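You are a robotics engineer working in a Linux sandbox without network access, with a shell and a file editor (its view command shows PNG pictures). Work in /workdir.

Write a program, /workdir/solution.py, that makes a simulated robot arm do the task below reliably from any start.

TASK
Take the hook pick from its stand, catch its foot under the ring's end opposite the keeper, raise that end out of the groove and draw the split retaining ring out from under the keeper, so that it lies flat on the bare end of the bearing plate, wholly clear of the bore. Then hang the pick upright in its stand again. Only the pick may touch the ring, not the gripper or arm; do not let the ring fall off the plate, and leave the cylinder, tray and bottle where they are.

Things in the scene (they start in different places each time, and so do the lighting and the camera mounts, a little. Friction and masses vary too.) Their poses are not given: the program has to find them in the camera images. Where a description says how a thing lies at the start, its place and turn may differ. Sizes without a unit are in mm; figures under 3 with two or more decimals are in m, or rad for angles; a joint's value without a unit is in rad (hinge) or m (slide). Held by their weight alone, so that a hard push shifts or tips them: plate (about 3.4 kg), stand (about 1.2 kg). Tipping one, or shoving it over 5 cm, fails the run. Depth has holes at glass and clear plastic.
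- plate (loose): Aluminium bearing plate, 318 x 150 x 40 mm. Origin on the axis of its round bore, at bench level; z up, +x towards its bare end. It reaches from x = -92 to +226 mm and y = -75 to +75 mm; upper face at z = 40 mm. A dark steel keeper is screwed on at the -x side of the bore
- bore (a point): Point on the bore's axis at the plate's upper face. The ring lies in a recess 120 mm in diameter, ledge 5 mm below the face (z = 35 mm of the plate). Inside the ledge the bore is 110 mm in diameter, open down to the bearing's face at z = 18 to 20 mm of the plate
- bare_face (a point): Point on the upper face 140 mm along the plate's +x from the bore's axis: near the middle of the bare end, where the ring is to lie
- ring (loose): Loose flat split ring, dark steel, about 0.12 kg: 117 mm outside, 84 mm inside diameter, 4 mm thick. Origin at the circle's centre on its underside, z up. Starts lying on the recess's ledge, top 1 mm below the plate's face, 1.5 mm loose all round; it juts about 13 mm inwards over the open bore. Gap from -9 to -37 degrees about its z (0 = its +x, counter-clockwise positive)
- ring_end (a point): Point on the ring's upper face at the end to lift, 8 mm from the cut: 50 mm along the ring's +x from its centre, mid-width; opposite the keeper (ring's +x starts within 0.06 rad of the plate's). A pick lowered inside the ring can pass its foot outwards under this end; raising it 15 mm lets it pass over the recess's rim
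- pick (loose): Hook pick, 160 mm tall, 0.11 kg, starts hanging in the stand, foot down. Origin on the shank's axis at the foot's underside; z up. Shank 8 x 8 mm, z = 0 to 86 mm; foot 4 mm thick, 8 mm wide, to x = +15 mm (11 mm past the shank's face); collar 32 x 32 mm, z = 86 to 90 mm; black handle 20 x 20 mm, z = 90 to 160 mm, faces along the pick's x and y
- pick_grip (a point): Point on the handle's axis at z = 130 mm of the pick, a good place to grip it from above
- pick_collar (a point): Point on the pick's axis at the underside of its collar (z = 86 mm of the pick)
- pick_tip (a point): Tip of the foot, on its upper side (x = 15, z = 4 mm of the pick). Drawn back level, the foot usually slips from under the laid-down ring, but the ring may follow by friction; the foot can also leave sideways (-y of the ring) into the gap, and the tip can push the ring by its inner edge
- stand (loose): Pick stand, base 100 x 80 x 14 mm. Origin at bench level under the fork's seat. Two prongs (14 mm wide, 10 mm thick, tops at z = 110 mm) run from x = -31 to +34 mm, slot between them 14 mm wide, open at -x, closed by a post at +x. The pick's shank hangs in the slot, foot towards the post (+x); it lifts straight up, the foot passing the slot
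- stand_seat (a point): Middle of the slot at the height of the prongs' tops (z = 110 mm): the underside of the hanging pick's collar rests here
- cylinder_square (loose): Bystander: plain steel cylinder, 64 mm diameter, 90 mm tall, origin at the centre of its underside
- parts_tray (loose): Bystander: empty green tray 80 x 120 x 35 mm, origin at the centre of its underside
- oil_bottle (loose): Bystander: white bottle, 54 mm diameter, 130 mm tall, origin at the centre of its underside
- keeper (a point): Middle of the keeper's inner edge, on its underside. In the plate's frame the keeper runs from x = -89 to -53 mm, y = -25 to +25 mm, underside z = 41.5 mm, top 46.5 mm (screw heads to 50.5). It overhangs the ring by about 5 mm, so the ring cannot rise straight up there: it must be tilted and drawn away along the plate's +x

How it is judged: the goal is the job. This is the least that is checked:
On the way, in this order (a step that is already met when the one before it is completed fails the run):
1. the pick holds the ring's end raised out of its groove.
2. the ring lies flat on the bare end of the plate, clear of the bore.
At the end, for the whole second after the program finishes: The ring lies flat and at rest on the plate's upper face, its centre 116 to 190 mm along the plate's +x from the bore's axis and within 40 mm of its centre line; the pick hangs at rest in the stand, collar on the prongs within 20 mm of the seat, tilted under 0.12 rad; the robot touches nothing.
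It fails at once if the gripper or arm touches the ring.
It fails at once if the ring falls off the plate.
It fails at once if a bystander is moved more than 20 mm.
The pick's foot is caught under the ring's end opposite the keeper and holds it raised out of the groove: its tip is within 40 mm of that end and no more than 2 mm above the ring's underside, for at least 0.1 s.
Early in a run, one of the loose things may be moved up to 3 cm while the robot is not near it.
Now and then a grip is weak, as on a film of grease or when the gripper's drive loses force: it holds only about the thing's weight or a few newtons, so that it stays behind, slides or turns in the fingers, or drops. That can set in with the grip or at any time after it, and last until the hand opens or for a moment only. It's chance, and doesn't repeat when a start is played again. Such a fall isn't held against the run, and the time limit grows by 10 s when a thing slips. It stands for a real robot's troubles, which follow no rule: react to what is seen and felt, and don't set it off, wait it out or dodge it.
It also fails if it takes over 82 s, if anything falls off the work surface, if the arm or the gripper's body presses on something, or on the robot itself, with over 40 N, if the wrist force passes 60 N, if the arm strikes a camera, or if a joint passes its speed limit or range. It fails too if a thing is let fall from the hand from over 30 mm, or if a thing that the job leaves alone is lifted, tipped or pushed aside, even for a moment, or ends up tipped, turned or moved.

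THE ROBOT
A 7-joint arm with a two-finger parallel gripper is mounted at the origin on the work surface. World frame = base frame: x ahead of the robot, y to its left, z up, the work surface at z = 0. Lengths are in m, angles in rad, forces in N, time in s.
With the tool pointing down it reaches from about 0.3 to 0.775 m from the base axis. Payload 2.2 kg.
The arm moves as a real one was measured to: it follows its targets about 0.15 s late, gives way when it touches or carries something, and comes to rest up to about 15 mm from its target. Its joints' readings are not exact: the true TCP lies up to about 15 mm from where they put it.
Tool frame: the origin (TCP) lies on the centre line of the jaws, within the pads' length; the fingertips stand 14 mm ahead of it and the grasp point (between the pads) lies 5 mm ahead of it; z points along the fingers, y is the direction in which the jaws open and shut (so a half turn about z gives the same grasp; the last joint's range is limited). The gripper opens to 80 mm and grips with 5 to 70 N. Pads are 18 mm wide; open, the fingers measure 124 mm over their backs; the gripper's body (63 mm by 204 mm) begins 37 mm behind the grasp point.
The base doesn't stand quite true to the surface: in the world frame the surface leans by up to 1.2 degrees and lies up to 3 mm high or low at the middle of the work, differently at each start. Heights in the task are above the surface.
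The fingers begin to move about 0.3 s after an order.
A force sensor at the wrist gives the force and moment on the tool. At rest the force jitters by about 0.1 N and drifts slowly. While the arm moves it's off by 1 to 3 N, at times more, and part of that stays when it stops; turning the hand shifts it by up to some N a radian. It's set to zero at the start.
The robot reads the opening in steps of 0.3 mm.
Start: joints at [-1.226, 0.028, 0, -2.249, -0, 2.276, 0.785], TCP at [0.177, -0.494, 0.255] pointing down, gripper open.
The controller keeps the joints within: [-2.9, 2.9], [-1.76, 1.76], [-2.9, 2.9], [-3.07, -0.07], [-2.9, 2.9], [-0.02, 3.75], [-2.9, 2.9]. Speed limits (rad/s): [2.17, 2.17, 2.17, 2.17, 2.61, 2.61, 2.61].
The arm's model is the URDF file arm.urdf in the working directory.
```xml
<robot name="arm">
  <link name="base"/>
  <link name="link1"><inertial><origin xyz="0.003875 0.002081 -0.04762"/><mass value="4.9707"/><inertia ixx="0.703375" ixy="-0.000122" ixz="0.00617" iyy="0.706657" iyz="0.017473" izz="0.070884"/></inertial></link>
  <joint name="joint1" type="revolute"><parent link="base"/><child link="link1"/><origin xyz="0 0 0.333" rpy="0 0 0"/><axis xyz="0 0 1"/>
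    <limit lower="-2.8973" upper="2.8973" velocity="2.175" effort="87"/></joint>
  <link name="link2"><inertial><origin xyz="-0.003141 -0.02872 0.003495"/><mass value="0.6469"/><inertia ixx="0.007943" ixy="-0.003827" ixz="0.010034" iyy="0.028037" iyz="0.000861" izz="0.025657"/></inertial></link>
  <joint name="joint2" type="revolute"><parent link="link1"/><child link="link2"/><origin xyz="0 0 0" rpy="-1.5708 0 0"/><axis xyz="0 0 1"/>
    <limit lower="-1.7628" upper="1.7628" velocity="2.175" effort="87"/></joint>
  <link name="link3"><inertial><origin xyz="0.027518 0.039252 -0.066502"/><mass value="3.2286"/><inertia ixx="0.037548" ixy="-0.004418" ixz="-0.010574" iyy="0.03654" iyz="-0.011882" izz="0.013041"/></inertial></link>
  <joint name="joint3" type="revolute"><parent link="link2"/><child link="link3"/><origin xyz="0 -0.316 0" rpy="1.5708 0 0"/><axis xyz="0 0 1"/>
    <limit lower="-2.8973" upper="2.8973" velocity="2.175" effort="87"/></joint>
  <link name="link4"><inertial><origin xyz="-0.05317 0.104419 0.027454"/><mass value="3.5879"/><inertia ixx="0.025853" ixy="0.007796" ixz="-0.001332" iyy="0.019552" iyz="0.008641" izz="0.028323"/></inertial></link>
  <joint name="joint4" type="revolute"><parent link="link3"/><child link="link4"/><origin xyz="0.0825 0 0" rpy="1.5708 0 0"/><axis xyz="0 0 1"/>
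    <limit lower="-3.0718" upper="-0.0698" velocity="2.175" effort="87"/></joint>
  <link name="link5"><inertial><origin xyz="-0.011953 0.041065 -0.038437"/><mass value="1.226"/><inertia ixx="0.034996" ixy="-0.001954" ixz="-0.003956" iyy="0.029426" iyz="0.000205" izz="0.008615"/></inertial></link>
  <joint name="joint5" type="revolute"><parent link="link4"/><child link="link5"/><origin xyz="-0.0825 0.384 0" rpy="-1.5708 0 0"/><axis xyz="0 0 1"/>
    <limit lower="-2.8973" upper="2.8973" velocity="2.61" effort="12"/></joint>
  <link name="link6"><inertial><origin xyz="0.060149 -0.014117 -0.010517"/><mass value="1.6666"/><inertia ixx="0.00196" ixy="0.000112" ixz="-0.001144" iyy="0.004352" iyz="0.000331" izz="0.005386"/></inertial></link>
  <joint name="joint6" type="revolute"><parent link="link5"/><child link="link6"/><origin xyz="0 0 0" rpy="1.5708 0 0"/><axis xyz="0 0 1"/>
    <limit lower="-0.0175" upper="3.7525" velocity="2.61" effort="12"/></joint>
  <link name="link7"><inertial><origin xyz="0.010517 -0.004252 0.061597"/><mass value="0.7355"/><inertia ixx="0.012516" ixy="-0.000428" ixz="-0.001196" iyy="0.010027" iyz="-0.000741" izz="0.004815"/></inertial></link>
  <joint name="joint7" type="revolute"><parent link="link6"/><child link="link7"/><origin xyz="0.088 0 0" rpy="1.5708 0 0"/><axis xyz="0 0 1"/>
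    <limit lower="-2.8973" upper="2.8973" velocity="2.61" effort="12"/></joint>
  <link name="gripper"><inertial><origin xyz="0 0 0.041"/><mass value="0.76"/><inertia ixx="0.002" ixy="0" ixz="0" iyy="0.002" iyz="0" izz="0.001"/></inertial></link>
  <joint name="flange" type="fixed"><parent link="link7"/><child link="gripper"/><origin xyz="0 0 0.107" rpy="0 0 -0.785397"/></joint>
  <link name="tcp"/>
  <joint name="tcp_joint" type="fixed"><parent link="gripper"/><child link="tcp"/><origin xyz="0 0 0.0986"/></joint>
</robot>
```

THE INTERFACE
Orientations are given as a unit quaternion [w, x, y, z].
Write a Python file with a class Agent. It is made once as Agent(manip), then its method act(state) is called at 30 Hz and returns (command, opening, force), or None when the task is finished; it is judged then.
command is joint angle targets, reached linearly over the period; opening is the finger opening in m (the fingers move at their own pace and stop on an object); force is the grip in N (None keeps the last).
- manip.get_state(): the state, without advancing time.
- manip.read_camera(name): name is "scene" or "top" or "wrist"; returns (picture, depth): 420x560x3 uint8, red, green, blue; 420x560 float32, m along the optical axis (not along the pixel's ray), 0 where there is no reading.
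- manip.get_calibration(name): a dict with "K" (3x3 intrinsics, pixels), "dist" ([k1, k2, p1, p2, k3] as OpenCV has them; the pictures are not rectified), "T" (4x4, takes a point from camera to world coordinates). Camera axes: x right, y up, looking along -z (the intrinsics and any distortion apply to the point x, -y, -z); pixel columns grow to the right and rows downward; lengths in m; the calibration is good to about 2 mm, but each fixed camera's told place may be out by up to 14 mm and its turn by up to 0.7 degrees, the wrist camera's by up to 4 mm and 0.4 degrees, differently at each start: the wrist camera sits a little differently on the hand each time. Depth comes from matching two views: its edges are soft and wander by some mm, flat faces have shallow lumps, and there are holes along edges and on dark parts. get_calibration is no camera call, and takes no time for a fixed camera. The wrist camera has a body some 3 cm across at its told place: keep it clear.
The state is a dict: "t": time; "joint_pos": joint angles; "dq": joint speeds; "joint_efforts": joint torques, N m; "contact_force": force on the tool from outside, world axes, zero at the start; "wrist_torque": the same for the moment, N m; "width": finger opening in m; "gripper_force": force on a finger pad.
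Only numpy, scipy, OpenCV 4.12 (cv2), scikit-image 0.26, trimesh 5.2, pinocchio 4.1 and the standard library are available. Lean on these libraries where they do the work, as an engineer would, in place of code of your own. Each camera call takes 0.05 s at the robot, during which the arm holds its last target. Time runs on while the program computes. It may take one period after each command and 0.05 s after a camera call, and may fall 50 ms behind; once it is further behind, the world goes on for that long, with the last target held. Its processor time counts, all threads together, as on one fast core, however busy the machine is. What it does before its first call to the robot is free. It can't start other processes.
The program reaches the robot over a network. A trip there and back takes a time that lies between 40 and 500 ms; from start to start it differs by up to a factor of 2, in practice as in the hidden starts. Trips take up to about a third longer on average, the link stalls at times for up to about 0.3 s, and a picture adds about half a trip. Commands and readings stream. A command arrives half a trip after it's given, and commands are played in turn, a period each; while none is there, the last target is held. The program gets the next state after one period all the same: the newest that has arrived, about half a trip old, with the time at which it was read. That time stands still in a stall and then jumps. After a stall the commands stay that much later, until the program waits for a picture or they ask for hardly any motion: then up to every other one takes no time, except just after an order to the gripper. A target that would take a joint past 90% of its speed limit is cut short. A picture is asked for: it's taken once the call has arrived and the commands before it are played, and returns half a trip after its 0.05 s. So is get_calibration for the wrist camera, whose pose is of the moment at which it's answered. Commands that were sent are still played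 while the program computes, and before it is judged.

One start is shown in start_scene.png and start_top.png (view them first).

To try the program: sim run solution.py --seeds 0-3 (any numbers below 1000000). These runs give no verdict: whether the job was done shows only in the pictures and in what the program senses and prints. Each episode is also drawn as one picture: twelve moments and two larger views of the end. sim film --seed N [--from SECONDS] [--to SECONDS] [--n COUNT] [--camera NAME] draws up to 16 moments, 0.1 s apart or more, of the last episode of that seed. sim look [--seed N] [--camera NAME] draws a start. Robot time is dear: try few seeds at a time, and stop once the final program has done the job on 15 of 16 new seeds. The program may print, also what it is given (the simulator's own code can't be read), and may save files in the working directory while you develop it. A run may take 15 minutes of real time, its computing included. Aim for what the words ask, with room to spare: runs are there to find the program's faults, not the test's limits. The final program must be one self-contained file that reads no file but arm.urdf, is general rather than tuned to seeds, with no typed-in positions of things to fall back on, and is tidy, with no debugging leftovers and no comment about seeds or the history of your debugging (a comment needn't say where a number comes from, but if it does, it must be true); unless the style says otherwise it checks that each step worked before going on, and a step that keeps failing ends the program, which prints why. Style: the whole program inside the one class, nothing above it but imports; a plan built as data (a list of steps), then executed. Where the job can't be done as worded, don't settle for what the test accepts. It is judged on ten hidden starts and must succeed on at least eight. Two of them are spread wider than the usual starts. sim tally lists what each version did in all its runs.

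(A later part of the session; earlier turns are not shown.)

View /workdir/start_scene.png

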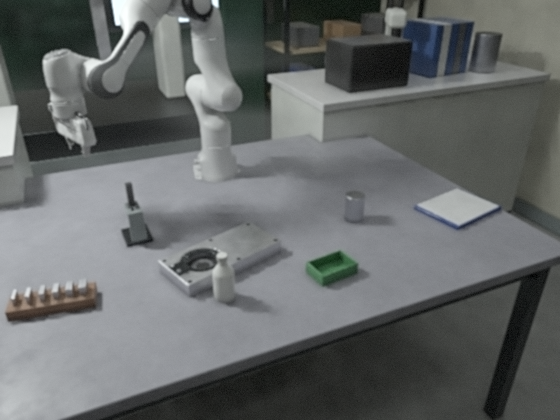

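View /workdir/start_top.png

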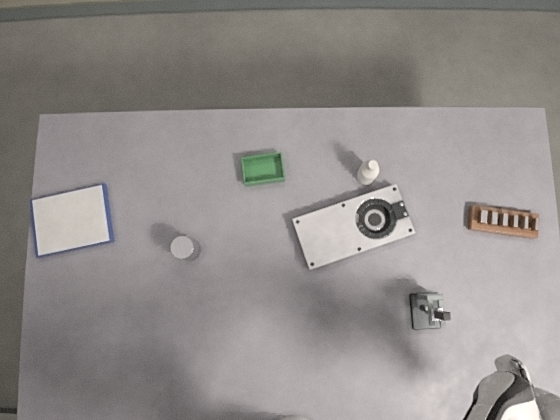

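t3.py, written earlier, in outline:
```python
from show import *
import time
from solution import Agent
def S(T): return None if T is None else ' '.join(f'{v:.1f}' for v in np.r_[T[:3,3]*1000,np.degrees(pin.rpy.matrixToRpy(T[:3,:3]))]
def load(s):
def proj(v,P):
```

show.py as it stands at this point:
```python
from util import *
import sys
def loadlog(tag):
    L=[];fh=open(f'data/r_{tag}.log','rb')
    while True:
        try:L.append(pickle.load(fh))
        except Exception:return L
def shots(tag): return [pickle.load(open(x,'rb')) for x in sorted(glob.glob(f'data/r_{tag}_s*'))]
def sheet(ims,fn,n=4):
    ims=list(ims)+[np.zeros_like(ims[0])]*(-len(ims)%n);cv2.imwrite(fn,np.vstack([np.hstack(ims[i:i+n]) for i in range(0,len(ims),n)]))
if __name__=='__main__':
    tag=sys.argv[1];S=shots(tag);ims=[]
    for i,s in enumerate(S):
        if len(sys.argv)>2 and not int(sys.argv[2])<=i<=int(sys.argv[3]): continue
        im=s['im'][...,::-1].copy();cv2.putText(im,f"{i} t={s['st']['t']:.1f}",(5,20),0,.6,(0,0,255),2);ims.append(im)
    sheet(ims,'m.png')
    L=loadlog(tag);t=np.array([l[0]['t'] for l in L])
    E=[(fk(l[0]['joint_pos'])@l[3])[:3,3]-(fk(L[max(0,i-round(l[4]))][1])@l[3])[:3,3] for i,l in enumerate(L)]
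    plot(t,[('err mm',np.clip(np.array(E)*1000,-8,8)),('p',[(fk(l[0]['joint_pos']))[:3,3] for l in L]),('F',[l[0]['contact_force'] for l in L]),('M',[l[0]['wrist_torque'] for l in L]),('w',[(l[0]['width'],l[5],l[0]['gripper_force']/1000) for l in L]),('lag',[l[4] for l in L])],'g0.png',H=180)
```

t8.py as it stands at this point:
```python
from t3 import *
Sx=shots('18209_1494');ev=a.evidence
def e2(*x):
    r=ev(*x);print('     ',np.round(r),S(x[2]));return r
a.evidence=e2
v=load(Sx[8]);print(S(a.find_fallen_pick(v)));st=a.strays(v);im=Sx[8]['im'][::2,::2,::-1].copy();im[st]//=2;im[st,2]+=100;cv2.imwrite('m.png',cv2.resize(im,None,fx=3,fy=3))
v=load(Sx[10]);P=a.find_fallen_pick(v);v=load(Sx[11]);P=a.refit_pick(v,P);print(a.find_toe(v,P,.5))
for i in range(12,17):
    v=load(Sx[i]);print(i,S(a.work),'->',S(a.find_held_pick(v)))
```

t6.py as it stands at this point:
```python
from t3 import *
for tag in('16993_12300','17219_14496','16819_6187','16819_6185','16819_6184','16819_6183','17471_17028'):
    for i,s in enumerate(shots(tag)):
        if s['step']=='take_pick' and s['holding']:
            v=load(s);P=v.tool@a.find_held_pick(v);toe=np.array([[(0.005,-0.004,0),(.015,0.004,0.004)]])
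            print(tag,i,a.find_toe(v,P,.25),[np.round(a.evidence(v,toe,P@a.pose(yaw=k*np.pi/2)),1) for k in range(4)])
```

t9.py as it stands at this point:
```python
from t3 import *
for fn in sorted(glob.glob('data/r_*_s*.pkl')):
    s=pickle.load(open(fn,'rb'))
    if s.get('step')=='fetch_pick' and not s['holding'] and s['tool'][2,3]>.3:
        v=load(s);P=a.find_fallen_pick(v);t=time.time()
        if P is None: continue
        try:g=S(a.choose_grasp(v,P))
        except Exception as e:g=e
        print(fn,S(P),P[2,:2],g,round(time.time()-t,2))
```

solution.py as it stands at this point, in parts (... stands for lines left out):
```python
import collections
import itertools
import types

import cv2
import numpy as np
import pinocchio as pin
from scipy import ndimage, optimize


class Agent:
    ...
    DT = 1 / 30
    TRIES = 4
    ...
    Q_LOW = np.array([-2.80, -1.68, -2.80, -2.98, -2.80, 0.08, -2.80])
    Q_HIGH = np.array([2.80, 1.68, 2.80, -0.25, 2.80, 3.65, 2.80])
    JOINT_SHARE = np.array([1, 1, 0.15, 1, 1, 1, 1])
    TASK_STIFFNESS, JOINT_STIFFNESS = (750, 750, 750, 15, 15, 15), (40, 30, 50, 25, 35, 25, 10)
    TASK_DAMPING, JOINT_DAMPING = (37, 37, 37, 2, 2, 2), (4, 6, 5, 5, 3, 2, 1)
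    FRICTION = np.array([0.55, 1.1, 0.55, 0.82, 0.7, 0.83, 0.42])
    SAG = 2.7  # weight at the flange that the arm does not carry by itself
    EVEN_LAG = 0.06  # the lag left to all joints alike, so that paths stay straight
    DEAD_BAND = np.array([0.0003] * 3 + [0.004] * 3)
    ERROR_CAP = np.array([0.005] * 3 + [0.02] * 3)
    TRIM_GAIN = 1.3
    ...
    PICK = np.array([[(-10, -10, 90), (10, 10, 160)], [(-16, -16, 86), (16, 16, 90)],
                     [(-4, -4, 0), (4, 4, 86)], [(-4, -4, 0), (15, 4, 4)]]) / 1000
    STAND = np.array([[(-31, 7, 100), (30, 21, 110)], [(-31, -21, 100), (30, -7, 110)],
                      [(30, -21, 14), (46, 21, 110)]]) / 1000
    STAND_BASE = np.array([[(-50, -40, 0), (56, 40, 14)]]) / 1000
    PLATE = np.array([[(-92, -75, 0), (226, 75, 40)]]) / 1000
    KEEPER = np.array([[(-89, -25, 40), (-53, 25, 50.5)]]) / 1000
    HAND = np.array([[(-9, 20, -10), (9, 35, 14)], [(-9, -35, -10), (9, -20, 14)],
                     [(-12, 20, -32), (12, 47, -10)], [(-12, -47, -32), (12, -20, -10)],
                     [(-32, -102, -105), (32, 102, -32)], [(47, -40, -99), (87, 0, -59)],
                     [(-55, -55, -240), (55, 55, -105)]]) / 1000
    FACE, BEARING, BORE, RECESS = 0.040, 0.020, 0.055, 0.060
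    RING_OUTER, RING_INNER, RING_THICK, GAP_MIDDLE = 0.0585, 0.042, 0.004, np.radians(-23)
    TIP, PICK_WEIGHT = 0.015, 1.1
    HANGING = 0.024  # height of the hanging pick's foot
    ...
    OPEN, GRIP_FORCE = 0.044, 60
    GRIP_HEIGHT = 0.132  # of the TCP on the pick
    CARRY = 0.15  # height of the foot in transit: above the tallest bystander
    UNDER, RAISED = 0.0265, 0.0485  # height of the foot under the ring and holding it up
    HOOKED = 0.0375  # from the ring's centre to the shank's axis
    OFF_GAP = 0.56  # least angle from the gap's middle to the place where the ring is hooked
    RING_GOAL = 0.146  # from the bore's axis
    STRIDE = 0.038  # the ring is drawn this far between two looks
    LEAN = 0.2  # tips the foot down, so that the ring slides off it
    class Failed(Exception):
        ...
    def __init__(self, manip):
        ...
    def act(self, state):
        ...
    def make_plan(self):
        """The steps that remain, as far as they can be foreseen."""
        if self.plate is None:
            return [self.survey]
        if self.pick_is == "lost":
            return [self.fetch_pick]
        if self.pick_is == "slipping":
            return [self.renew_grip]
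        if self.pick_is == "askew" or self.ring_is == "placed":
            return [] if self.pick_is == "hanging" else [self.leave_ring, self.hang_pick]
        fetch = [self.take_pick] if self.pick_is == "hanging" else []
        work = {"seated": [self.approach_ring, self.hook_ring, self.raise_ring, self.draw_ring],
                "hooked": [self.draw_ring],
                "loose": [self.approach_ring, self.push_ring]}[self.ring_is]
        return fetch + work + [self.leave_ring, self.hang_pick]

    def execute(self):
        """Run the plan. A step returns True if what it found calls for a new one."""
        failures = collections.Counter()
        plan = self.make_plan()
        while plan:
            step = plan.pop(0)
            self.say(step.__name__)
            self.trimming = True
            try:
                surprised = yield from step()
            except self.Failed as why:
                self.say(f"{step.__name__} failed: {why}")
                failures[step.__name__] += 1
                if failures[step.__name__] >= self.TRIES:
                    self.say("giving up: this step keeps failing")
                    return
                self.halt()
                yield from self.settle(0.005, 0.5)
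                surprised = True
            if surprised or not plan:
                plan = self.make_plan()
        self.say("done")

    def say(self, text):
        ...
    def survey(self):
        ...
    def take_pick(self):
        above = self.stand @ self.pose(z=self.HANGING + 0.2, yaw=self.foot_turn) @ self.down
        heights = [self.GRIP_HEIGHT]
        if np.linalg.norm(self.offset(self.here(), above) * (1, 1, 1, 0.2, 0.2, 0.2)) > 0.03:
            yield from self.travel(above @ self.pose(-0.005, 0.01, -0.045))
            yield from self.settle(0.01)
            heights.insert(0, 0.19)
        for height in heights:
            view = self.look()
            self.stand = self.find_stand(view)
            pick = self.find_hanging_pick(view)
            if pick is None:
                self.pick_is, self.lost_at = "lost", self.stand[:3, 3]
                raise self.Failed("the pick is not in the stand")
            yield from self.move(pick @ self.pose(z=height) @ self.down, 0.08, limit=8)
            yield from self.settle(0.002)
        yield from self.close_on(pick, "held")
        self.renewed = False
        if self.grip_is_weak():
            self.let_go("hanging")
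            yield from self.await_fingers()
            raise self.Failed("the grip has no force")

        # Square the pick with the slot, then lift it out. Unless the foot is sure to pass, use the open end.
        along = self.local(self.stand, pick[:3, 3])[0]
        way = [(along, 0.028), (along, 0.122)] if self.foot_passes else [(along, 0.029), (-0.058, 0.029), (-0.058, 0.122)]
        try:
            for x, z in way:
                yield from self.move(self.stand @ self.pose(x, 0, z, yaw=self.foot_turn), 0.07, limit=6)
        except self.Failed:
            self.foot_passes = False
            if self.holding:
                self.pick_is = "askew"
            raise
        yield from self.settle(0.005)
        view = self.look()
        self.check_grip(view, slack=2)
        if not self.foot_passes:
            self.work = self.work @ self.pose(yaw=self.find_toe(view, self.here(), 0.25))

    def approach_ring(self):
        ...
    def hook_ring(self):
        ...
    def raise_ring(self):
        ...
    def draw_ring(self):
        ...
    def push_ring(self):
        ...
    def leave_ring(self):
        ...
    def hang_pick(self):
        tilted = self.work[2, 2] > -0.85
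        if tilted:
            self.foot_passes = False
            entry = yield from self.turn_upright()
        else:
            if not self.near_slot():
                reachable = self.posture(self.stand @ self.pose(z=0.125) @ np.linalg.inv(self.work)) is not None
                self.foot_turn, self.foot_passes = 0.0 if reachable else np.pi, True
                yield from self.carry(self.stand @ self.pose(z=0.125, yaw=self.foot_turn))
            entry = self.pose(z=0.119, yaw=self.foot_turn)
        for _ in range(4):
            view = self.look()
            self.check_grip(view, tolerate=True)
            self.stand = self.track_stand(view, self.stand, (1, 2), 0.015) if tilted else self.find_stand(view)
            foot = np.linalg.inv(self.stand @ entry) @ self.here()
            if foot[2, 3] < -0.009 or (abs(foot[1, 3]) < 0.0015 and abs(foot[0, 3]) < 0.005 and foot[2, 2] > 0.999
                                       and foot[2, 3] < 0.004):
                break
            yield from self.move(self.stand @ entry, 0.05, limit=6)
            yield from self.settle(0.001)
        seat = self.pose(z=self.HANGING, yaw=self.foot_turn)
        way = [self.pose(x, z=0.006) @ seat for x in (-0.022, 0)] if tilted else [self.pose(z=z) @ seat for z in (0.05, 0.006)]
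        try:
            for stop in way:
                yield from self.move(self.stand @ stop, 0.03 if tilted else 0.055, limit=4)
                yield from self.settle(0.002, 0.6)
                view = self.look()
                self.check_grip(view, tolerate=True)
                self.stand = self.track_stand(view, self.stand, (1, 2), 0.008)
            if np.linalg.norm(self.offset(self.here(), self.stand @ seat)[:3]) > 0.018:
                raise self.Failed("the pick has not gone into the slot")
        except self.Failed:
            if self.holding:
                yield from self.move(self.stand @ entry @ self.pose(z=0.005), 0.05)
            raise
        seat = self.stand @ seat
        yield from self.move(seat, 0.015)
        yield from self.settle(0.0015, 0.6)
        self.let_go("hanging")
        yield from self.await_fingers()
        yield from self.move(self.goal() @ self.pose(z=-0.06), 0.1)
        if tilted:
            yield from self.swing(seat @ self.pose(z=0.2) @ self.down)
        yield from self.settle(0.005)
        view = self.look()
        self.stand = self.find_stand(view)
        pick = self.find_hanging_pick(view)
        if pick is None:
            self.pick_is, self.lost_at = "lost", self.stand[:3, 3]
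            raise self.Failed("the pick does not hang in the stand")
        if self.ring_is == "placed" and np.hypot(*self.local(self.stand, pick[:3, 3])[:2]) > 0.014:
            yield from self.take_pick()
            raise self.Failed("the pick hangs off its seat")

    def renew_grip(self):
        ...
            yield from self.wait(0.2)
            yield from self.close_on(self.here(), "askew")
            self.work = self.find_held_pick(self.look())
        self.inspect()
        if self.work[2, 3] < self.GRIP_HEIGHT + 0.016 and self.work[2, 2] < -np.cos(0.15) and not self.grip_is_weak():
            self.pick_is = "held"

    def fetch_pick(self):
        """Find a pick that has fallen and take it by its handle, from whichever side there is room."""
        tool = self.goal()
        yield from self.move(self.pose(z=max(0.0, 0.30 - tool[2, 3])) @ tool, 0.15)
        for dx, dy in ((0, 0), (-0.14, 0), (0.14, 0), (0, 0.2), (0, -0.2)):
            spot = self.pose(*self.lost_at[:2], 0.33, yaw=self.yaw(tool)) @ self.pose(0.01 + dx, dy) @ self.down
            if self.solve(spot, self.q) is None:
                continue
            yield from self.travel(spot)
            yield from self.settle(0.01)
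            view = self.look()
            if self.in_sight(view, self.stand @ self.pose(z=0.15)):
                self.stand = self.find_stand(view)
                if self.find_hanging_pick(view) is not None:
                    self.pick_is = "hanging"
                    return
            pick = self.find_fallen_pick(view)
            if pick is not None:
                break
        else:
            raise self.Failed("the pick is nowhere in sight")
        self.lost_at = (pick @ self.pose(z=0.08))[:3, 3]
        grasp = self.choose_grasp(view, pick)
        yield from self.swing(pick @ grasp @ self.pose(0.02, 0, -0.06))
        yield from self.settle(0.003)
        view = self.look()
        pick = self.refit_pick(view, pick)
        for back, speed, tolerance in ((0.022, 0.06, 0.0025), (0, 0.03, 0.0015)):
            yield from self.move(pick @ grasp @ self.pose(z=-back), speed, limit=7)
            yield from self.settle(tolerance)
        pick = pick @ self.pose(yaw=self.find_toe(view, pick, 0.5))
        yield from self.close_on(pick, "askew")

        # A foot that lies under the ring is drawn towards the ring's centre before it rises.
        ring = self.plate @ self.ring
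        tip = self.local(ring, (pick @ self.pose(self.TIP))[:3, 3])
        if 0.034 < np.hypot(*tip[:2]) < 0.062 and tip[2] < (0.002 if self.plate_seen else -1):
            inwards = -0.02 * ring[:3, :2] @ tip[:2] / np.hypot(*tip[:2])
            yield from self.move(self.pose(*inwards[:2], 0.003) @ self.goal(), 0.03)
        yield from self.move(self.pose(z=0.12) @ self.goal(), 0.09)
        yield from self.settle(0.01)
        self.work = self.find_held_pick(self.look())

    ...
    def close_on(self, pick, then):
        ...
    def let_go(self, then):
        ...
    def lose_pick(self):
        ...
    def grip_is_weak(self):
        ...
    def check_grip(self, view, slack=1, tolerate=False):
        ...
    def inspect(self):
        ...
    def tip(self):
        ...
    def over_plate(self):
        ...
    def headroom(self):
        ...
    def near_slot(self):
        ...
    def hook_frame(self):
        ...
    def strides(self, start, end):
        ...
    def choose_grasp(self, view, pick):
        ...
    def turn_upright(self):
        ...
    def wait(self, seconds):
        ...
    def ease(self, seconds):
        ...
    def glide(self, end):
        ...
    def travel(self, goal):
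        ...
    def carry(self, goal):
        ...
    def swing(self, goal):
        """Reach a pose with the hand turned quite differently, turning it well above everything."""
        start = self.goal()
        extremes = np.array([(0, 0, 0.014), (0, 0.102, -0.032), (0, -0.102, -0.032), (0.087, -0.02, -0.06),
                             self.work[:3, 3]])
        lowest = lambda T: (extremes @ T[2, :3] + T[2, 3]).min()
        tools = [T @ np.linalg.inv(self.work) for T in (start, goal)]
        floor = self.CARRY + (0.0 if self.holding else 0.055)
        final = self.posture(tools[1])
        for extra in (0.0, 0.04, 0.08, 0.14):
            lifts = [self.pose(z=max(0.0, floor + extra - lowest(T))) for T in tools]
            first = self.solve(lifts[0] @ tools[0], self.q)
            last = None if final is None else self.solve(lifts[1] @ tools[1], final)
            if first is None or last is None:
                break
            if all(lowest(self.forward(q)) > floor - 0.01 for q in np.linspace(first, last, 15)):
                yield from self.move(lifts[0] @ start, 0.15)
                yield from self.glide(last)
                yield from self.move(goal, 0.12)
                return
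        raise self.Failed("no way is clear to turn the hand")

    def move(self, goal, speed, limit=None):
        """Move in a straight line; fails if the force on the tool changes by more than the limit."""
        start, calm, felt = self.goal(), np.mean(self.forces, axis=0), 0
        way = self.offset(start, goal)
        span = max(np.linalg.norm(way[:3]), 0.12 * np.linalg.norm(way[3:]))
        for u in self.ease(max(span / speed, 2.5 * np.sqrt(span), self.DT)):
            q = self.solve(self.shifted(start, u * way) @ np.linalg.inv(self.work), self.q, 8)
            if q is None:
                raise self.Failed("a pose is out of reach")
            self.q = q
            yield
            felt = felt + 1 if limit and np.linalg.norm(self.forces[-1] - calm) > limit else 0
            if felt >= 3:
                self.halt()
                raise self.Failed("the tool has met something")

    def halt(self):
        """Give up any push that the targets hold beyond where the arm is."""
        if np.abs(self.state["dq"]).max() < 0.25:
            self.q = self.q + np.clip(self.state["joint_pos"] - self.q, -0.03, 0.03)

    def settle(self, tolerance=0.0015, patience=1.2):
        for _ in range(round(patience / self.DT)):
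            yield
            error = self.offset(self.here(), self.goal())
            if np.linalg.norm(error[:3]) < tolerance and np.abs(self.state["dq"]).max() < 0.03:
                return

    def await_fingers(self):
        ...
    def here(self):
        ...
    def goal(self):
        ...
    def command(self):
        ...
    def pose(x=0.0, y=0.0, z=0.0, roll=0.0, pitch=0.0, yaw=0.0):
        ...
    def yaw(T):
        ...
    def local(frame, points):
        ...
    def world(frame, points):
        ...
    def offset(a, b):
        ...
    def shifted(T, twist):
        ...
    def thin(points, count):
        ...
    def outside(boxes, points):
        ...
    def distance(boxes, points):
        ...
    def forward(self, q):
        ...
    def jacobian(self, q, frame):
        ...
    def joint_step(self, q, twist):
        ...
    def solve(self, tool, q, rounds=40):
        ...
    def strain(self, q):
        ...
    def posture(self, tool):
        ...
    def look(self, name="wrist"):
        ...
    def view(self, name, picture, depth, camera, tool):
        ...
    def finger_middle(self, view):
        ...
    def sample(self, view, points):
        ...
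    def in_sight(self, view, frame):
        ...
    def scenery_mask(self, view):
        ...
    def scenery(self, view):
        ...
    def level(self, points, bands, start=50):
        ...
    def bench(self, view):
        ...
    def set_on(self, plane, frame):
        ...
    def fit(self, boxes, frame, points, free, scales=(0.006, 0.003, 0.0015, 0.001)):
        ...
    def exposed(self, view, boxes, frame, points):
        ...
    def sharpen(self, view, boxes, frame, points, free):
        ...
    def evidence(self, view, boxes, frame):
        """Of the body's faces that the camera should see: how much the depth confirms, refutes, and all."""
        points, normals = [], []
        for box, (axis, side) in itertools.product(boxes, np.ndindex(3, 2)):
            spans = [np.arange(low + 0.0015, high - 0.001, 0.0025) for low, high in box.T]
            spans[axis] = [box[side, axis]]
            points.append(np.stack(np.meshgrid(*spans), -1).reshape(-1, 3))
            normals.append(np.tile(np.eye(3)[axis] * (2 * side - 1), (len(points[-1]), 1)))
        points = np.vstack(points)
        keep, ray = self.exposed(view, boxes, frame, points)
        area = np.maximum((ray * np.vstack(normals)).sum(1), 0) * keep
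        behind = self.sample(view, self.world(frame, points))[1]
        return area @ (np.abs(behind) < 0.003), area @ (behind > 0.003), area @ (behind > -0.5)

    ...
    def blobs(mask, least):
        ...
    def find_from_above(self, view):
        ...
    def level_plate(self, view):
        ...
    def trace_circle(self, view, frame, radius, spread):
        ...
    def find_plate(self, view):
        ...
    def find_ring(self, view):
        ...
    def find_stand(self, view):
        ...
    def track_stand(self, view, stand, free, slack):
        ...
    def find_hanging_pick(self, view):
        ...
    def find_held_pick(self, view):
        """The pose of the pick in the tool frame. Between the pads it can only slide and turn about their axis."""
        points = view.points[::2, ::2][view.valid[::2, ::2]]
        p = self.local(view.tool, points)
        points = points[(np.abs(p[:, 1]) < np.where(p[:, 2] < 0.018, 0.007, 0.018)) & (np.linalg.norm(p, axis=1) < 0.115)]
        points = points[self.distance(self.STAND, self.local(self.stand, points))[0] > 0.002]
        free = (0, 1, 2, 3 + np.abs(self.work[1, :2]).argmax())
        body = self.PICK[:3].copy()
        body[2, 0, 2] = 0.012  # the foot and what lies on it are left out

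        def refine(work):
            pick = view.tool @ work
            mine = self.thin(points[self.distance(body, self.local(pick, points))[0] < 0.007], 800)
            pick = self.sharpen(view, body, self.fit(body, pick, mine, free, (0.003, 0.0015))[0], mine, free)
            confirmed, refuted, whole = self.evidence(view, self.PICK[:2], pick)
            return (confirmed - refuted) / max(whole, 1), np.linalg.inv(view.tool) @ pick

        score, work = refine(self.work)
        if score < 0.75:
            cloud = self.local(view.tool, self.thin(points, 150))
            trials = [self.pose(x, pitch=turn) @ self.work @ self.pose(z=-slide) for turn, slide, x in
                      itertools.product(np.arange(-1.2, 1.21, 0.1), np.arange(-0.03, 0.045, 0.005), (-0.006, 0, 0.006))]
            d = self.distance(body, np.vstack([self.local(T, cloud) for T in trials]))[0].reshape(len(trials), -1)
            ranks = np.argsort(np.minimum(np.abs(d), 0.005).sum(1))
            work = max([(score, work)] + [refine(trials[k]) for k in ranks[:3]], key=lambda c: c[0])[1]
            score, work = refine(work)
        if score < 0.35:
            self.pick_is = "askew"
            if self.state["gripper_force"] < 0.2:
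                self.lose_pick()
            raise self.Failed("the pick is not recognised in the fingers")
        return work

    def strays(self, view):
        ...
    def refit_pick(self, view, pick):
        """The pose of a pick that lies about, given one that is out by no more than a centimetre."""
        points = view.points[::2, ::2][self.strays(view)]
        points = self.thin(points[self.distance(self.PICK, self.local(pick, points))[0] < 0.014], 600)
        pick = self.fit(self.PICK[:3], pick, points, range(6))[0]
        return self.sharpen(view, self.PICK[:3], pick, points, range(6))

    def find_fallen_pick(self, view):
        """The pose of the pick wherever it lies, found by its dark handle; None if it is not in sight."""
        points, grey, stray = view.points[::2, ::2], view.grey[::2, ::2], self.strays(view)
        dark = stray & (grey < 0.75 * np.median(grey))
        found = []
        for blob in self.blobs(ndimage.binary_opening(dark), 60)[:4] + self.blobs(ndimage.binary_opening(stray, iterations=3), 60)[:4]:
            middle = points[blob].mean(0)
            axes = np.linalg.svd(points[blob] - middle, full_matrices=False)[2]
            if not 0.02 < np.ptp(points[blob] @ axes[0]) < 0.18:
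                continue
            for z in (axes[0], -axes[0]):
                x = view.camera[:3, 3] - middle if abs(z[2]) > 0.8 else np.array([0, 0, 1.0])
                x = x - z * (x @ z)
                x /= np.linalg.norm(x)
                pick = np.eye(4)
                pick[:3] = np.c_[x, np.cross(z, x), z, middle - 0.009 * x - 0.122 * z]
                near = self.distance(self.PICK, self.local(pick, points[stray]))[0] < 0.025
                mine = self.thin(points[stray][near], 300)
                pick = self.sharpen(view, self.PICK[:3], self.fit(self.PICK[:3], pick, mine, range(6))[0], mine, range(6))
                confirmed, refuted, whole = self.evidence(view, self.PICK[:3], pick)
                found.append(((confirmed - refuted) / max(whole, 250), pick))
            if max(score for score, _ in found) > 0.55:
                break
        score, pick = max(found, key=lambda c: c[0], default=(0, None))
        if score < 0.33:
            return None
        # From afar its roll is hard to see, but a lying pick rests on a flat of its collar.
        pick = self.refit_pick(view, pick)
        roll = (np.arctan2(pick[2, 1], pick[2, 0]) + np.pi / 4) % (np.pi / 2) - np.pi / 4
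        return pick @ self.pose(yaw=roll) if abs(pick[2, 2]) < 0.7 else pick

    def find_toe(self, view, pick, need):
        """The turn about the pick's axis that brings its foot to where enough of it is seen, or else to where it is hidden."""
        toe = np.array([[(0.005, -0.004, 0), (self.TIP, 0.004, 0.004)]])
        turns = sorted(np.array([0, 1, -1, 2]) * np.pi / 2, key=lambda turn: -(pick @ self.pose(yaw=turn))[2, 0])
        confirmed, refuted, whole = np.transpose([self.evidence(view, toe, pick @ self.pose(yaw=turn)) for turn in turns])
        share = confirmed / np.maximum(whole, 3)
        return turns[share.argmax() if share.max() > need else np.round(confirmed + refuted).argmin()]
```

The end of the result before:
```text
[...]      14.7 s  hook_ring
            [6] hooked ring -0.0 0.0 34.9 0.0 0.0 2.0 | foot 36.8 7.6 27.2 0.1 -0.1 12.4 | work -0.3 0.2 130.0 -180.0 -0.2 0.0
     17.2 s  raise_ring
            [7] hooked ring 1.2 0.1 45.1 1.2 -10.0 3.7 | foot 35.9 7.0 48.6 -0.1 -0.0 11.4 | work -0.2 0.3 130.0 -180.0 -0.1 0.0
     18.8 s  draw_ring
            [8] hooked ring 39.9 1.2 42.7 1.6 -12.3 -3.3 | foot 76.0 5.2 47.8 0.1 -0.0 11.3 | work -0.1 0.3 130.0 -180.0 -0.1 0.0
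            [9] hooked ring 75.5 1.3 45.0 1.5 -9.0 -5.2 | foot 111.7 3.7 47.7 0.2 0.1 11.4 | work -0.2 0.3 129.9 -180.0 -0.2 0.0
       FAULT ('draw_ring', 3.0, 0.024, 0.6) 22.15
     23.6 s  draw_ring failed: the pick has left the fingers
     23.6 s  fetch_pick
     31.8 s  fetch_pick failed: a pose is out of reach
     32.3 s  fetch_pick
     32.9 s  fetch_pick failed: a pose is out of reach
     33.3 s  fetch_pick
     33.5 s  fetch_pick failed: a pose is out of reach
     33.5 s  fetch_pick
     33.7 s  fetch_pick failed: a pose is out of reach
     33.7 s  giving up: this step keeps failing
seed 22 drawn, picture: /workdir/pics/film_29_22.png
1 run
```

```bash
cd /workdir; python3 - <<'E'
from t3 import *
for l in loadlog('19106_7677')[170:260:3]: s=l[0];print(round(s['t'],2),round(s['width'],4),round(s['gripper_force'],1),s['contact_force'].round(1),fk(s['joint_pos'])[2,3].round(4))
for l in loadlog('19297_9548')[640::20]: s=l[0];print(round(s['t'],2),round(s['width'],4),s['contact_force'].round(1),l[1].round(2),S(fk(s['joint_pos'])))
E
python3 show.py 19297_9548 10 17
```

View /workdir/pics/film_29_22.png

```text
6.62 0.044 0.0 [-0.4  0.1 -0.2] 0.1671
6.72 0.044 0.0 [-0.4  0.   0. ] 0.167
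6.83 0.044 0.0 [-0.4  0.  -0.1] 0.167
6.92 0.043 0.0 [-0.4  0.1 -0.1] 0.167
7.03 0.0339 0.0 [-0.4  0.  -0.1] 0.1669
7.13 0.0242 0.1 [-0.3  0.3 -0.2] 0.167
7.22 0.0198 59.8 [0.1 0.1 0.8] 0.1669
7.33 0.0198 59.8 [-0.2  0.2  0.2] 0.1669
7.39 0.0198 19.0 [0.  0.3 0.1] 0.1669
7.52 0.0202 2.4 [ 0.1  0.2 -0.2] 0.1669
7.62 0.0198 2.4 [-0.3  0.2 -0.3] 0.1679
7.72 0.0198 2.4 [-0.  -0.1 -0.6] 0.1699
7.83 0.0198 2.4 [-0.2  0.  -0.3] 0.1726
7.92 0.0198 2.4 [ 0.1  0.3 -0.2] 0.1748
8.02 0.0198 2.4 [-0.3 -0.3 -0.7] 0.1774
8.12 0.0198 2.4 [-0.4  0.4 -1.1] 0.1831
8.22 0.0198 2.4 [ 0.9  0.1 -0.7] 0.1903
8.32 0.0198 2.4 [ 0.7 -0.6 -0.6] 0.2008
8.43 0.0097 0.0 [ 0.4 -0.4 -0.5] 0.2114
8.53 0.0013 0.0 [-0.7 -0.2  0.4] 0.2223
8.62 0.0003 0.0 [ 0.1 -0.2 -0.5] 0.2321
8.72 0.0003 0.0 [0.8 1.  4.2] 0.2415
8.82 0.0003 0.0 [-1.1 -0.3  0.1] 0.2315
8.93 0.0007 0.0 [-0.5 -0.6 -1.2] 0.2173
9.03 0.0081 0.0 [-0.4  0.2 -1. ] 0.2136
9.12 0.0171 0.0 [-0.1  0.2  0.1] 0.2143
9.22 0.0269 0.0 [-0.3  0.6 -0.6] 0.2151
9.32 0.036 0.0 [-0.1  0.3 -0.6] 0.2177
9.43 0.0433 0.0 [ 0.2  0.3 -1.3] 0.2277
9.52 0.044 0.0 [ 1.1  0.2 -0.8] 0.2399
25.37 0.044 [0.3 0.7 1.4] [-0.13 -0.15 -0.   -2.25 -0.    2.1  -1.22] 493.8 -65.4 329.5 179.8 0.2 107.7
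26.68 0.044 [0.7 2.6 0.4] [-0.31  0.03 -0.   -2.04 -0.    2.07 -1.41] 501.1 -80.8 331.9 179.7 0.2 107.8
27.93 0.044 [0.3 0.2 0. ] [-0.36  0.07  0.   -1.99  0.    2.06 -1.45] 535.3 -200.3 327.6 -180.0 -0.1 107.7
28.59 0.044 [-0.   0.2 -1. ] [-0.34  0.41  0.   -1.59  0.04  2.   -1.67] 563.7 -203.4 329.3 179.3 -0.1 111.6
29.24 0.044 [ 1.   0.1 -0.1] [-0.31  0.82  0.   -1.11  0.08  1.93 -1.94] 673.9 -219.6 279.4 177.5 -1.1 126.3
29.92 0.044 [0.2 0.2 0.2] [-0.31  0.91  0.   -1.12  0.09  2.03 -1.96] 736.5 -221.2 214.3 176.0 -1.9 137.7
30.58 0.044 [ 0.1  0.1 -0.7] [-0.31  0.93  0.   -1.13  0.09  2.06 -1.97] 735.9 -221.4 137.4 176.1 -2.0 137.8
31.61 0.044 [0.2 0.3 0.2] [-0.3   1.04  0.   -0.96  0.04  1.95 -1.9 ] 736.7 -221.2 143.4 175.9 -1.9 137.8
32.29 0.044 [0.3 0.8 1. ] [-0.29  1.27 -0.   -0.56 -0.01  1.74 -1.83] 752.9 -221.3 118.7 -177.8 -4.6 134.3
32.96 0.044 [-0.5  1.5 -0.7] [-0.29  1.23 -0.   -0.47 -0.01  1.6  -1.83] 753.5 -224.3 143.7 -177.0 -4.7 133.8
33.62 0.044 [0.2 0.2 0.3] [-0.29  1.21  0.   -0.48 -0.01  1.59 -1.84] 753.3 -224.4 182.4 -177.2 -4.2 133.8
```

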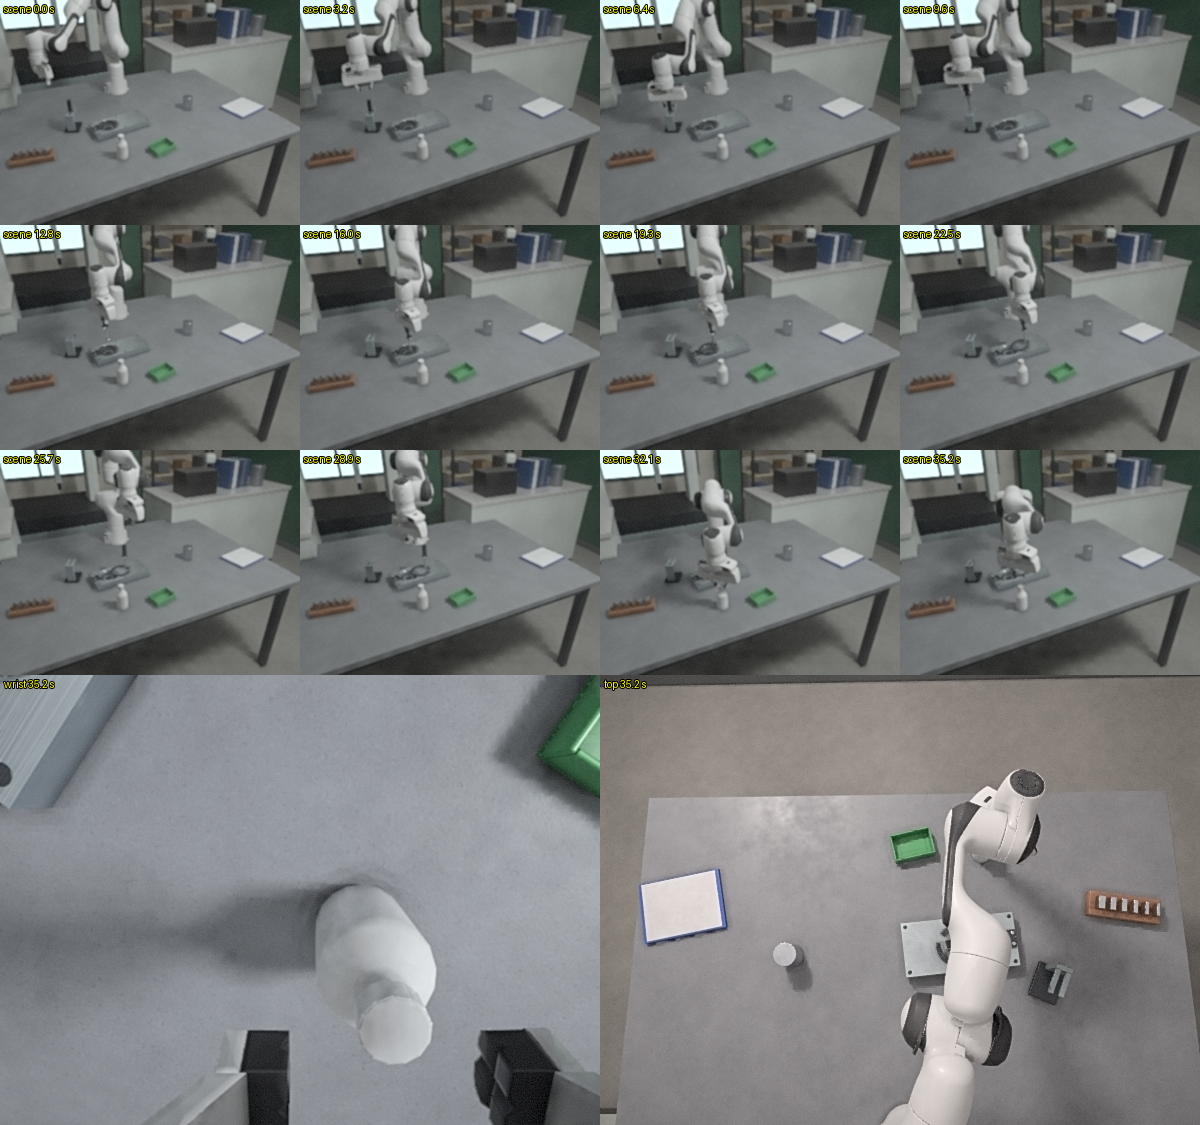

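```bash
cd /workdir; cat > t8.py <<'E'
from t3 import *
Sx=shots('19297_9548');ev=a.evidence;ims=[]
def e2(*x):
    r=ev(*x);print('     ',np.round(r),S(x[2]));draw(im,v,a.PICK,x[2],(0,255,0));return r
a.evidence=e2
for i in (10,11,12,13):
    v=load(Sx[i]);im=Sx[i]['im'][...,::-1].copy();st=a.strays(v).repeat(2,0).repeat(2,1);im2=im.copy();im2[st]//=2;im2[st,2]+=100;print(i,S(a.find_fallen_pick(v)));ims+=[im2,im]
sheet(ims,'m.png')
E
python3 t8.py
```

View /workdir/m.png

```text
      [130.  75. 218.] 497.2 -108.8 45.3 0.1 -0.8 105.9
      [ 48. 168. 224.] 499.5 -108.7 296.1 -178.7 1.2 105.4
      [241. 123. 410.] 574.1 -39.5 45.9 109.2 -86.9 -71.6
      [200. 165. 410.] 376.5 -184.3 40.5 -65.2 -86.4 -79.7
      [ 53. 123. 406.] 427.5 -266.2 16.1 0.6 -76.0 -142.2
      [ 48. 241. 409.] 565.3 -127.8 60.9 174.2 -78.2 -123.4
      [ 84. 214. 338.] 426.4 -60.0 72.2 134.4 -73.8 16.8
      [ 49. 194. 318.] 619.7 -187.0 13.1 -19.7 -69.9 -15.8
      [130.  76. 218.] 496.8 -108.4 45.5 0.1 -1.1 107.1
      [ 84. 143. 229.] 502.8 -110.4 291.7 -177.5 -0.2 105.4
      [200. 165. 410.] 376.2 -183.9 41.8 -74.6 -86.5 -70.5
      [217. 142. 406.] 580.5 -45.4 46.5 123.6 -87.7 -90.0
      [ 48. 179. 381.] 553.5 -91.9 63.0 -159.3 -78.9 -135.6
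      [ 46. 114. 346.] 464.6 -295.3 18.7 5.7 -77.5 -118.2
10 None
      [138. 179. 340.] 397.0 -225.1 36.4 79.0 -82.8 111.8
      [163. 170. 340.] 622.4 -193.9 40.8 -96.0 -82.9 101.2
      [ 70. 106. 345.] 390.6 -187.2 -8.9 7.3 -57.9 -151.7
      [103.  73. 286.] 560.7 -59.6 48.3 -150.1 -86.4 -174.5
      [ 25.  65. 100.] 470.9 -129.0 49.3 2.1 -11.3 -155.5
      [ 1. 55. 56.] 505.2 -108.9 292.9 -179.0 -5.4 -166.6
      [128.  99. 256.] 466.1 -26.4 42.5 108.5 -88.3 17.3
      [183. 151. 360.] 608.6 -227.5 39.9 12.4 -89.4 -67.9
      [144.  37. 267.] 762.9 -209.2 -64.5 -9.1 0.5 159.3
      [121.  52. 182.] 746.0 -240.1 178.3 173.6 1.4 156.6
      [ 13.  98. 158.] 455.3 -122.4 35.0 -9.1 -17.9 -146.4
      [ 3. 75. 98.] 498.9 -121.2 241.3 176.9 -2.6 -149.4
      [133. 158. 334.] 374.7 -207.5 31.0 68.8 -80.1 112.6
      [166. 167. 342.] 621.7 -201.5 40.9 -98.2 -83.7 99.1
      [104. 110. 269.] 443.1 -56.4 42.9 148.0 -89.0 -3.8
      [152. 182. 356.] 623.1 -219.8 40.3 58.9 -89.2 -107.2
11 755.3 -218.7 -66.3 -4.0 -1.9 137.7
      [103. 113. 291.] 715.3 -214.4 -31.1 -1.7 -20.8 173.9
      [ 73. 127. 257.] 794.9 -227.2 192.7 171.1 -17.8 -160.9
12 None
Traceback (most recent call last):
  File "/workdir/t8.py", line 7, in <module>
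    v=load(Sx[i]);im=Sx[i]['im'][...,::-1].copy();st=a.strays(v).repeat(2,0).repeat(2,1);im2=im.copy();im2[st]//=2;im2[st,2]+=100;print(i,S(a.find_fallen_pick(v)));ims+=[im2,im]
           ~~^^^
IndexError: list index out of range
```

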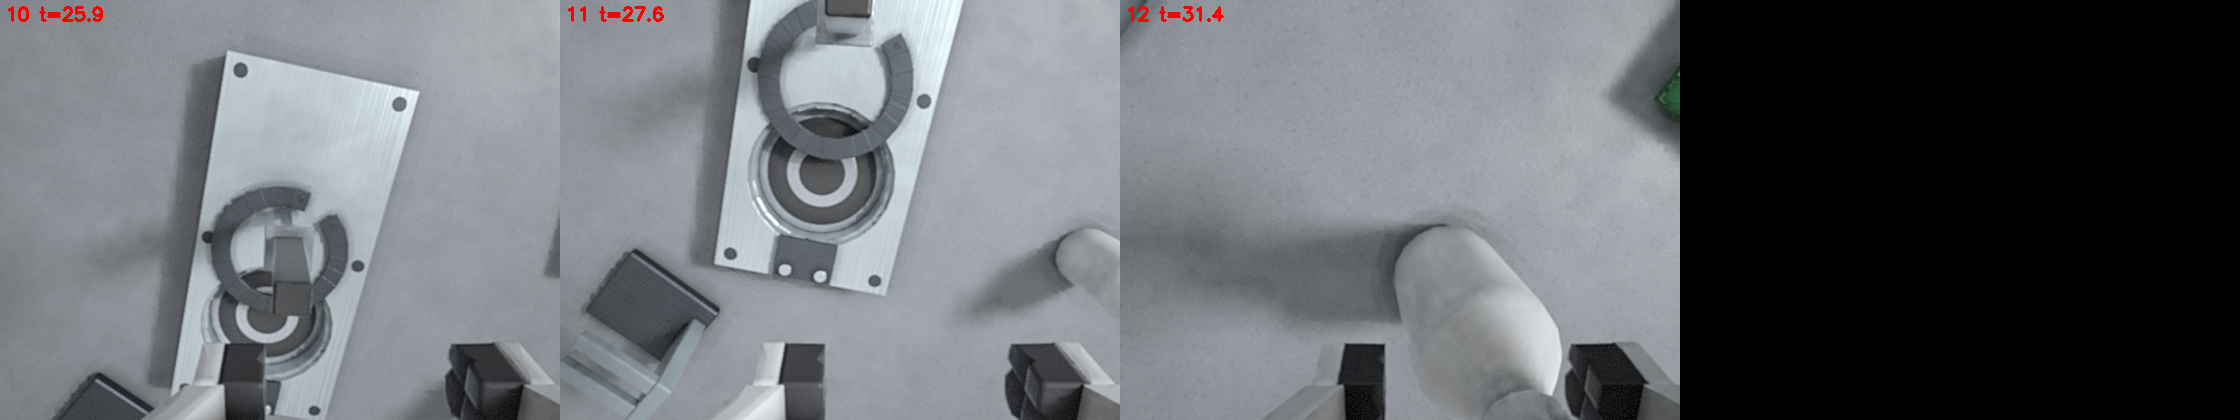

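```bash
cd /workdir; python3 - <<'E'
s=open('solution.py').read()
def rep(a,b):
    global s
    assert s.count(a)==1,(s.count(a),a)
    s=s.replace(a,b)
def between(a,b,new):
    global s
    i=s.index(a);j=s.index(b,i) if b else len(s);s=s[:i]+new+s[j:]
rep("import collections\n","import collections\nimport contextlib\nimport copy\n")
rep('''                self.halt()
                yield from self.settle(0.005, 0.5)''','''                yield from self.settle(0.005, 0.5)''')
between("            felt = felt + 1","    def settle",'''            if limit and self.pick_is == "held" and self.grip_is_weak():
                self.check_grip(self.look())
            felt = felt + 1 if limit and np.linalg.norm(self.forces[-1] - calm) > limit else 0
            if felt >= 3:
                self.q = self.q + np.clip(self.state["joint_pos"] - self.q, -0.03, 0.03)
                raise self.Failed("the tool has met something")

''')
rep('''"""Move in a straight line; fails if the force on the tool changes by more than the limit."""''','''"""Move in a straight line. With a limit, stop if the force on the tool changes by more, or the grip fades."""''')
rep('''            self.foot_passes = False
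            if self.holding:
                self.pick_is = "askew"
            raise''','''            if self.pick_is == "held":
                self.pick_is, self.foot_passes = "askew", False
            raise''')
rep('''        tilted = self.work[2, 2] > -0.85
''','''        self.pick_is = "askew"
        tilted = self.work[2, 2] > -0.85
''')
rep('''        way = [self.pose(x, z=0.006) @ seat for x in (-0.022, 0)] if tilted else [self.pose(z=z) @ seat for z in (0.05, 0.006)]
''','''        stops = [(-0.022, 0.006), (0, 0.006)] if tilted else [(0, 0.05), (0, 0.006)]
        if not tilted and foot[2, 3] < -0.04:
            del stops[0]
''')
rep('''            for stop in way:
                yield from self.move(self.stand @ stop, 0.03''','''            for x, z in stops:
                yield from self.move(self.stand @ self.pose(x, 0, z) @ seat, 0.03''')
rep('''        area = np.maximum((ray * np.vstack(normals)).sum(1), 0) * keep
        behind = self.sample(view, self.world(frame, points))[1]
''','''        facing = (ray * np.vstack(normals)).sum(1)
        area = np.maximum(facing, 0) * keep
        behind = self.sample(view, self.world(frame, points))[1] * np.maximum(facing, 0.4)
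''')
rep("area @ (behind > -0.5)","area @ (behind > -0.3)")
between("    def find_fallen_pick","    def find_toe",'''    def find_fallen_pick(self, view):
        """The pose of the pick wherever it lies or stands, found by its dark handle; None if it is not in sight."""
        points, grey, stray = view.points[::2, ::2], view.grey[::2, ::2], self.strays(view)
        dim = 0.85 * np.median(grey)
        rest = copy.copy(view)  # the picture with the known things taken out of its depth
        known = (self.scenery_mask(view) & ~stray).repeat(2, 0).repeat(2, 1)
        rest.depth = np.where(known, np.float32(9), view.depth)
        bench = self.bench(view)
        score, best = 0, None
        for blob in self.blobs(ndimage.binary_opening(stray & (grey < dim)), 60)[:5]:
            middle = points[blob].mean(0)
            axis = np.linalg.svd(points[blob] - middle, full_matrices=False)[2][0]
            if not 0.02 < np.ptp(points[blob] @ axis) < 0.18 or score > 0.6:
                continue
            for z in (axis, -axis):
                x = view.camera[:3, 3] - middle if abs(z[2]) > 0.8 else np.array([0, 0, 1.0])
                x = x - z * (x @ z)
                x /= np.linalg.norm(x)
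                pick = np.eye(4)
                pick[:3] = np.c_[x, np.cross(z, x), z, middle - 0.009 * x - 0.122 * z]
                near = self.distance(self.PICK, self.local(pick, points[stray]))[0] < 0.025
                mine = self.thin(points[stray][near], 300)
                pick = self.fit(self.PICK[:3], pick, mine, range(6))[0]
                pick = self.sharpen(view, self.PICK[:3], pick, mine, range(6))
                foot, handle = self.world(pick, np.array([(0, 0, 0), (0, 0, 0.125)]))
                if -0.008 < self.local(bench, foot)[2] < 0.125 and self.sample(view, handle)[0] < dim:
                    confirmed, refuted, whole = self.evidence(rest, self.PICK[:3], pick)
                    score, best = max((score, best), ((confirmed - 0.7 * refuted) / max(whole, 150), pick),
                                      key=lambda c: c[0])
        if score < 0.35:
            return None
        # From afar its roll is hard to see, but a lying pick rests on a flat of its collar.
        pick = self.refit_pick(view, best)
        roll = (np.arctan2(pick[2, 1], pick[2, 0]) + np.pi / 4) % (np.pi / 2) - np.pi / 4
        return pick @ self.pose(yaw=roll) if abs(pick[2, 2]) < 0.7 else pick

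''')
rep('''        pick = self.fit(self.PICK[:3], pick, points, range(6))[0]
        return''','''        pick, support = self.fit(self.PICK[:3], pick, points, range(6))
        if support < 0.5:
            raise self.Failed("what lies there does not have the pick's shape")
        return''')
rep('''        turns = sorted(np.array([0, 1, -1, 2]) * np.pi / 2, key=lambda turn: -(pick @ self.pose(yaw=turn))[2, 0])
''','''        turns = list(np.array([0, 1, -1, 2]) * np.pi / 2)
        turns.sort(key=lambda turn: (pick @ self.pose(yaw=turn))[2, 0] < 0.5)  # if in doubt: upwards, or as it is
''')
rep('''        grasp = self.choose_grasp(view, pick)
''','''        grasp = self.choose_grasp(view, pick)
        if self.plate_seen:
            with contextlib.suppress(self.Failed):
                self.ring = self.find_ring(view)
''')
rep('''        yield from self.close_on(pick, "askew")

        # A foot''','''        yield from self.close_on(pick, "askew")
        self.work = self.find_held_pick(self.look())
        if self.over_plate() and self.work[2, 2] < -0.99 and self.here()[2, 2] > 0.95:
            self.inspect()
            self.pick_is = "held"
            return

        # A foot''')
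rep("floor = self.CARRY + (0.0 if self.holding else 0.055)","floor = self.CARRY if self.holding else 0.225  # above the handle of a standing pick")
open('solution.py','w').write(s)
E
cat > t9.py <<'E'
from t3 import *
for fn in sorted(glob.glob('data/r_*_s*.pkl')):
    s=pickle.load(open(fn,'rb'))
    if s.get('step')=='fetch_pick' and not s['holding']:
        v=load(s)
        try:P=a.find_fallen_pick(v)
        except Exception as e:print(fn,e);continue
        if P is None: print(fn,None);continue
        try:g=S(a.choose_grasp(v,P)) if s['tool'][2,3]>.3 else (P@a.pose(yaw=a.find_toe(v,P,.5)))[:3,0]
        except Exception as e:g=e
        print(fn,S(P),np.round(a.evidence(v,a.PICK[:3],P)),g)
E
python3 t9.py; python3 t6.py | cut -c1-60
cat > t10.py <<'E'
from t3 import *
r=[]
for fn in sorted(glob.glob('data/r_*_s*.pkl'))[::2]:
    s=pickle.load(open(fn,'rb'))
    if s.get('step') and s['holding']:
        v=load(s);c,f_,w=a.evidence(v,a.PICK[:2],v.tool@a.work);r.append(((c-f_)/max(w,1),fn))
r.sort();print(r[:14],np.median([x[0] for x in r]))
E
python3 t10.py
```

```text
data/r_16993_12300_s04.pkl 450.9 40.2 49.7 -0.0 -85.8 86.7 [291.  63. 360.] 3.5 0.0 121.5 180.0 45.0 0.0
data/r_16993_12300_s05.pkl 442.5 40.0 43.6 -0.0 -85.0 87.1 [290.   3. 297.] [0.0044 0.0863 0.9963]
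data/r_17978_30853_s15.pkl 503.0 337.9 15.6 -0.0 -82.4 -21.3 [304.  71. 399.] there is no room to grip the fallen pick
data/r_17978_30853_s16.pkl 503.0 337.3 15.2 0.0 -82.7 -21.2 [325.  56. 384.] there is no room to grip the fallen pick
data/r_17978_30853_s17.pkl 503.2 337.2 15.1 -0.0 -82.7 -21.0 [309.  67. 384.] there is no room to grip the fallen pick
data/r_17978_30853_s18.pkl 503.0 337.1 15.1 -0.0 -82.5 -21.3 [328.  53. 384.] there is no room to grip the fallen pick
data/r_18209_1494_s08.pkl 633.3 -59.6 33.3 0.0 -68.4 83.2 [246.  76. 344.] 3.5 0.0 131.5 180.0 45.0 0.0
data/r_18209_1494_s09.pkl None
data/r_18209_1494_s10.pkl 632.0 -59.2 30.2 0.0 -67.9 82.5 [263.  66. 337.] 3.5 0.0 131.5 180.0 45.0 0.0
data/r_18209_1494_s11.pkl 628.9 -58.9 27.4 0.0 -67.8 82.5 [330.  15. 349.] [-0.9914  0.1311  0.    ]
data/r_18456_3841_s04.pkl 539.2 229.6 11.5 -0.0 -73.5 73.3 [290.  57. 349.] 3.5 0.0 131.5 180.0 45.0 0.0
data/r_18456_3841_s05.pkl 533.7 232.4 8.4 -0.0 -73.2 73.9 [304.  13. 320.] [0.0803 0.2777 0.9573]
data/r_19106_7677_s03.pkl 513.8 233.9 32.7 -1.0 -0.5 8.9 [154.  10. 180.] 3.5 0.0 131.5 180.0 45.0 0.0
data/r_19297_9548_s10.pkl 496.7 -108.6 45.5 0.1 -1.0 107.0 [159.  48. 218.] 3.5 0.0 131.5 180.0 45.0 0.0
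data/r_19297_9548_s11.pkl None
data/r_19297_9548_s12.pkl None
16993_12300 3 0.0 [array([9.1, 0.1, 9.2]), array([0. , 9.2, 
16993_12300 16 3.141592653589793 [array([0. , 8.6, 8.6]), ar
17219_14496 3 0.0 [array([9.3, 0.3, 9.6]), array([0. , 7.6, 
17219_14496 19 0.0 [array([8.5, 1. , 9.5]), array([0. , 7.3,
16819_6187 3 0.0 [array([6.5, 2.9, 9.4]), array([0. , 9.5, 9
16819_6185 3 0.0 [array([9.4, 0.1, 9.5]), array([0. , 7.5, 7
16819_6184 3 0.0 [array([7.3, 2.1, 9.3]), array([0. , 9.5, 9
16819_6183 3 0.0 [array([7.4, 2. , 9.4]), array([0. , 8.2, 8
17471_17028 3 0.0 [array([7.1, 2.4, 9.5]), array([0. , 8.5, 
[(np.float64(-0.9467711422379868), 'data/r_17471_17028_s09.pkl'), (np.float64(-0.9429034077175082), 'data/r_17471_17028_s07.pkl'), (np.float64(-0.9414964516912777), 'data/r_17471_17028_s11.pkl'), (np.float64(0.7948521005902262), 'data/r_18209_1494_s16.pkl'), (np.float64(0.7965203719198019), 'data/r_19106_7677_s06.pkl'), (np.float64(0.7989276791505827), 'data/r_19106_7677_s12.pkl'), (np.float64(0.803441401742064), 'data/r_18974_6056_s03.pkl'), (np.float64(0.8166696496769963), 'data/r_19106_7677_s14.pkl'), (np.float64(0.8214585505949655), 'data/r_18974_6056_s09.pkl'), (np.float64(0.8288752279798945), 'data/r_19106_7677_s08.pkl'), (np.float64(0.8294257388930911), 'data/r_18974_6056_s11.pkl'), (np.float64(0.8326751742254478), 'data/r_18209_1494_s12.pkl'), (np.float64(0.8360714026633467), 'data/r_18974_6056_s17.pkl'), (np.float64(0.8378991607501759), 'data/r_17219_14496_s19.pkl')] 0.9303328743336607
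```

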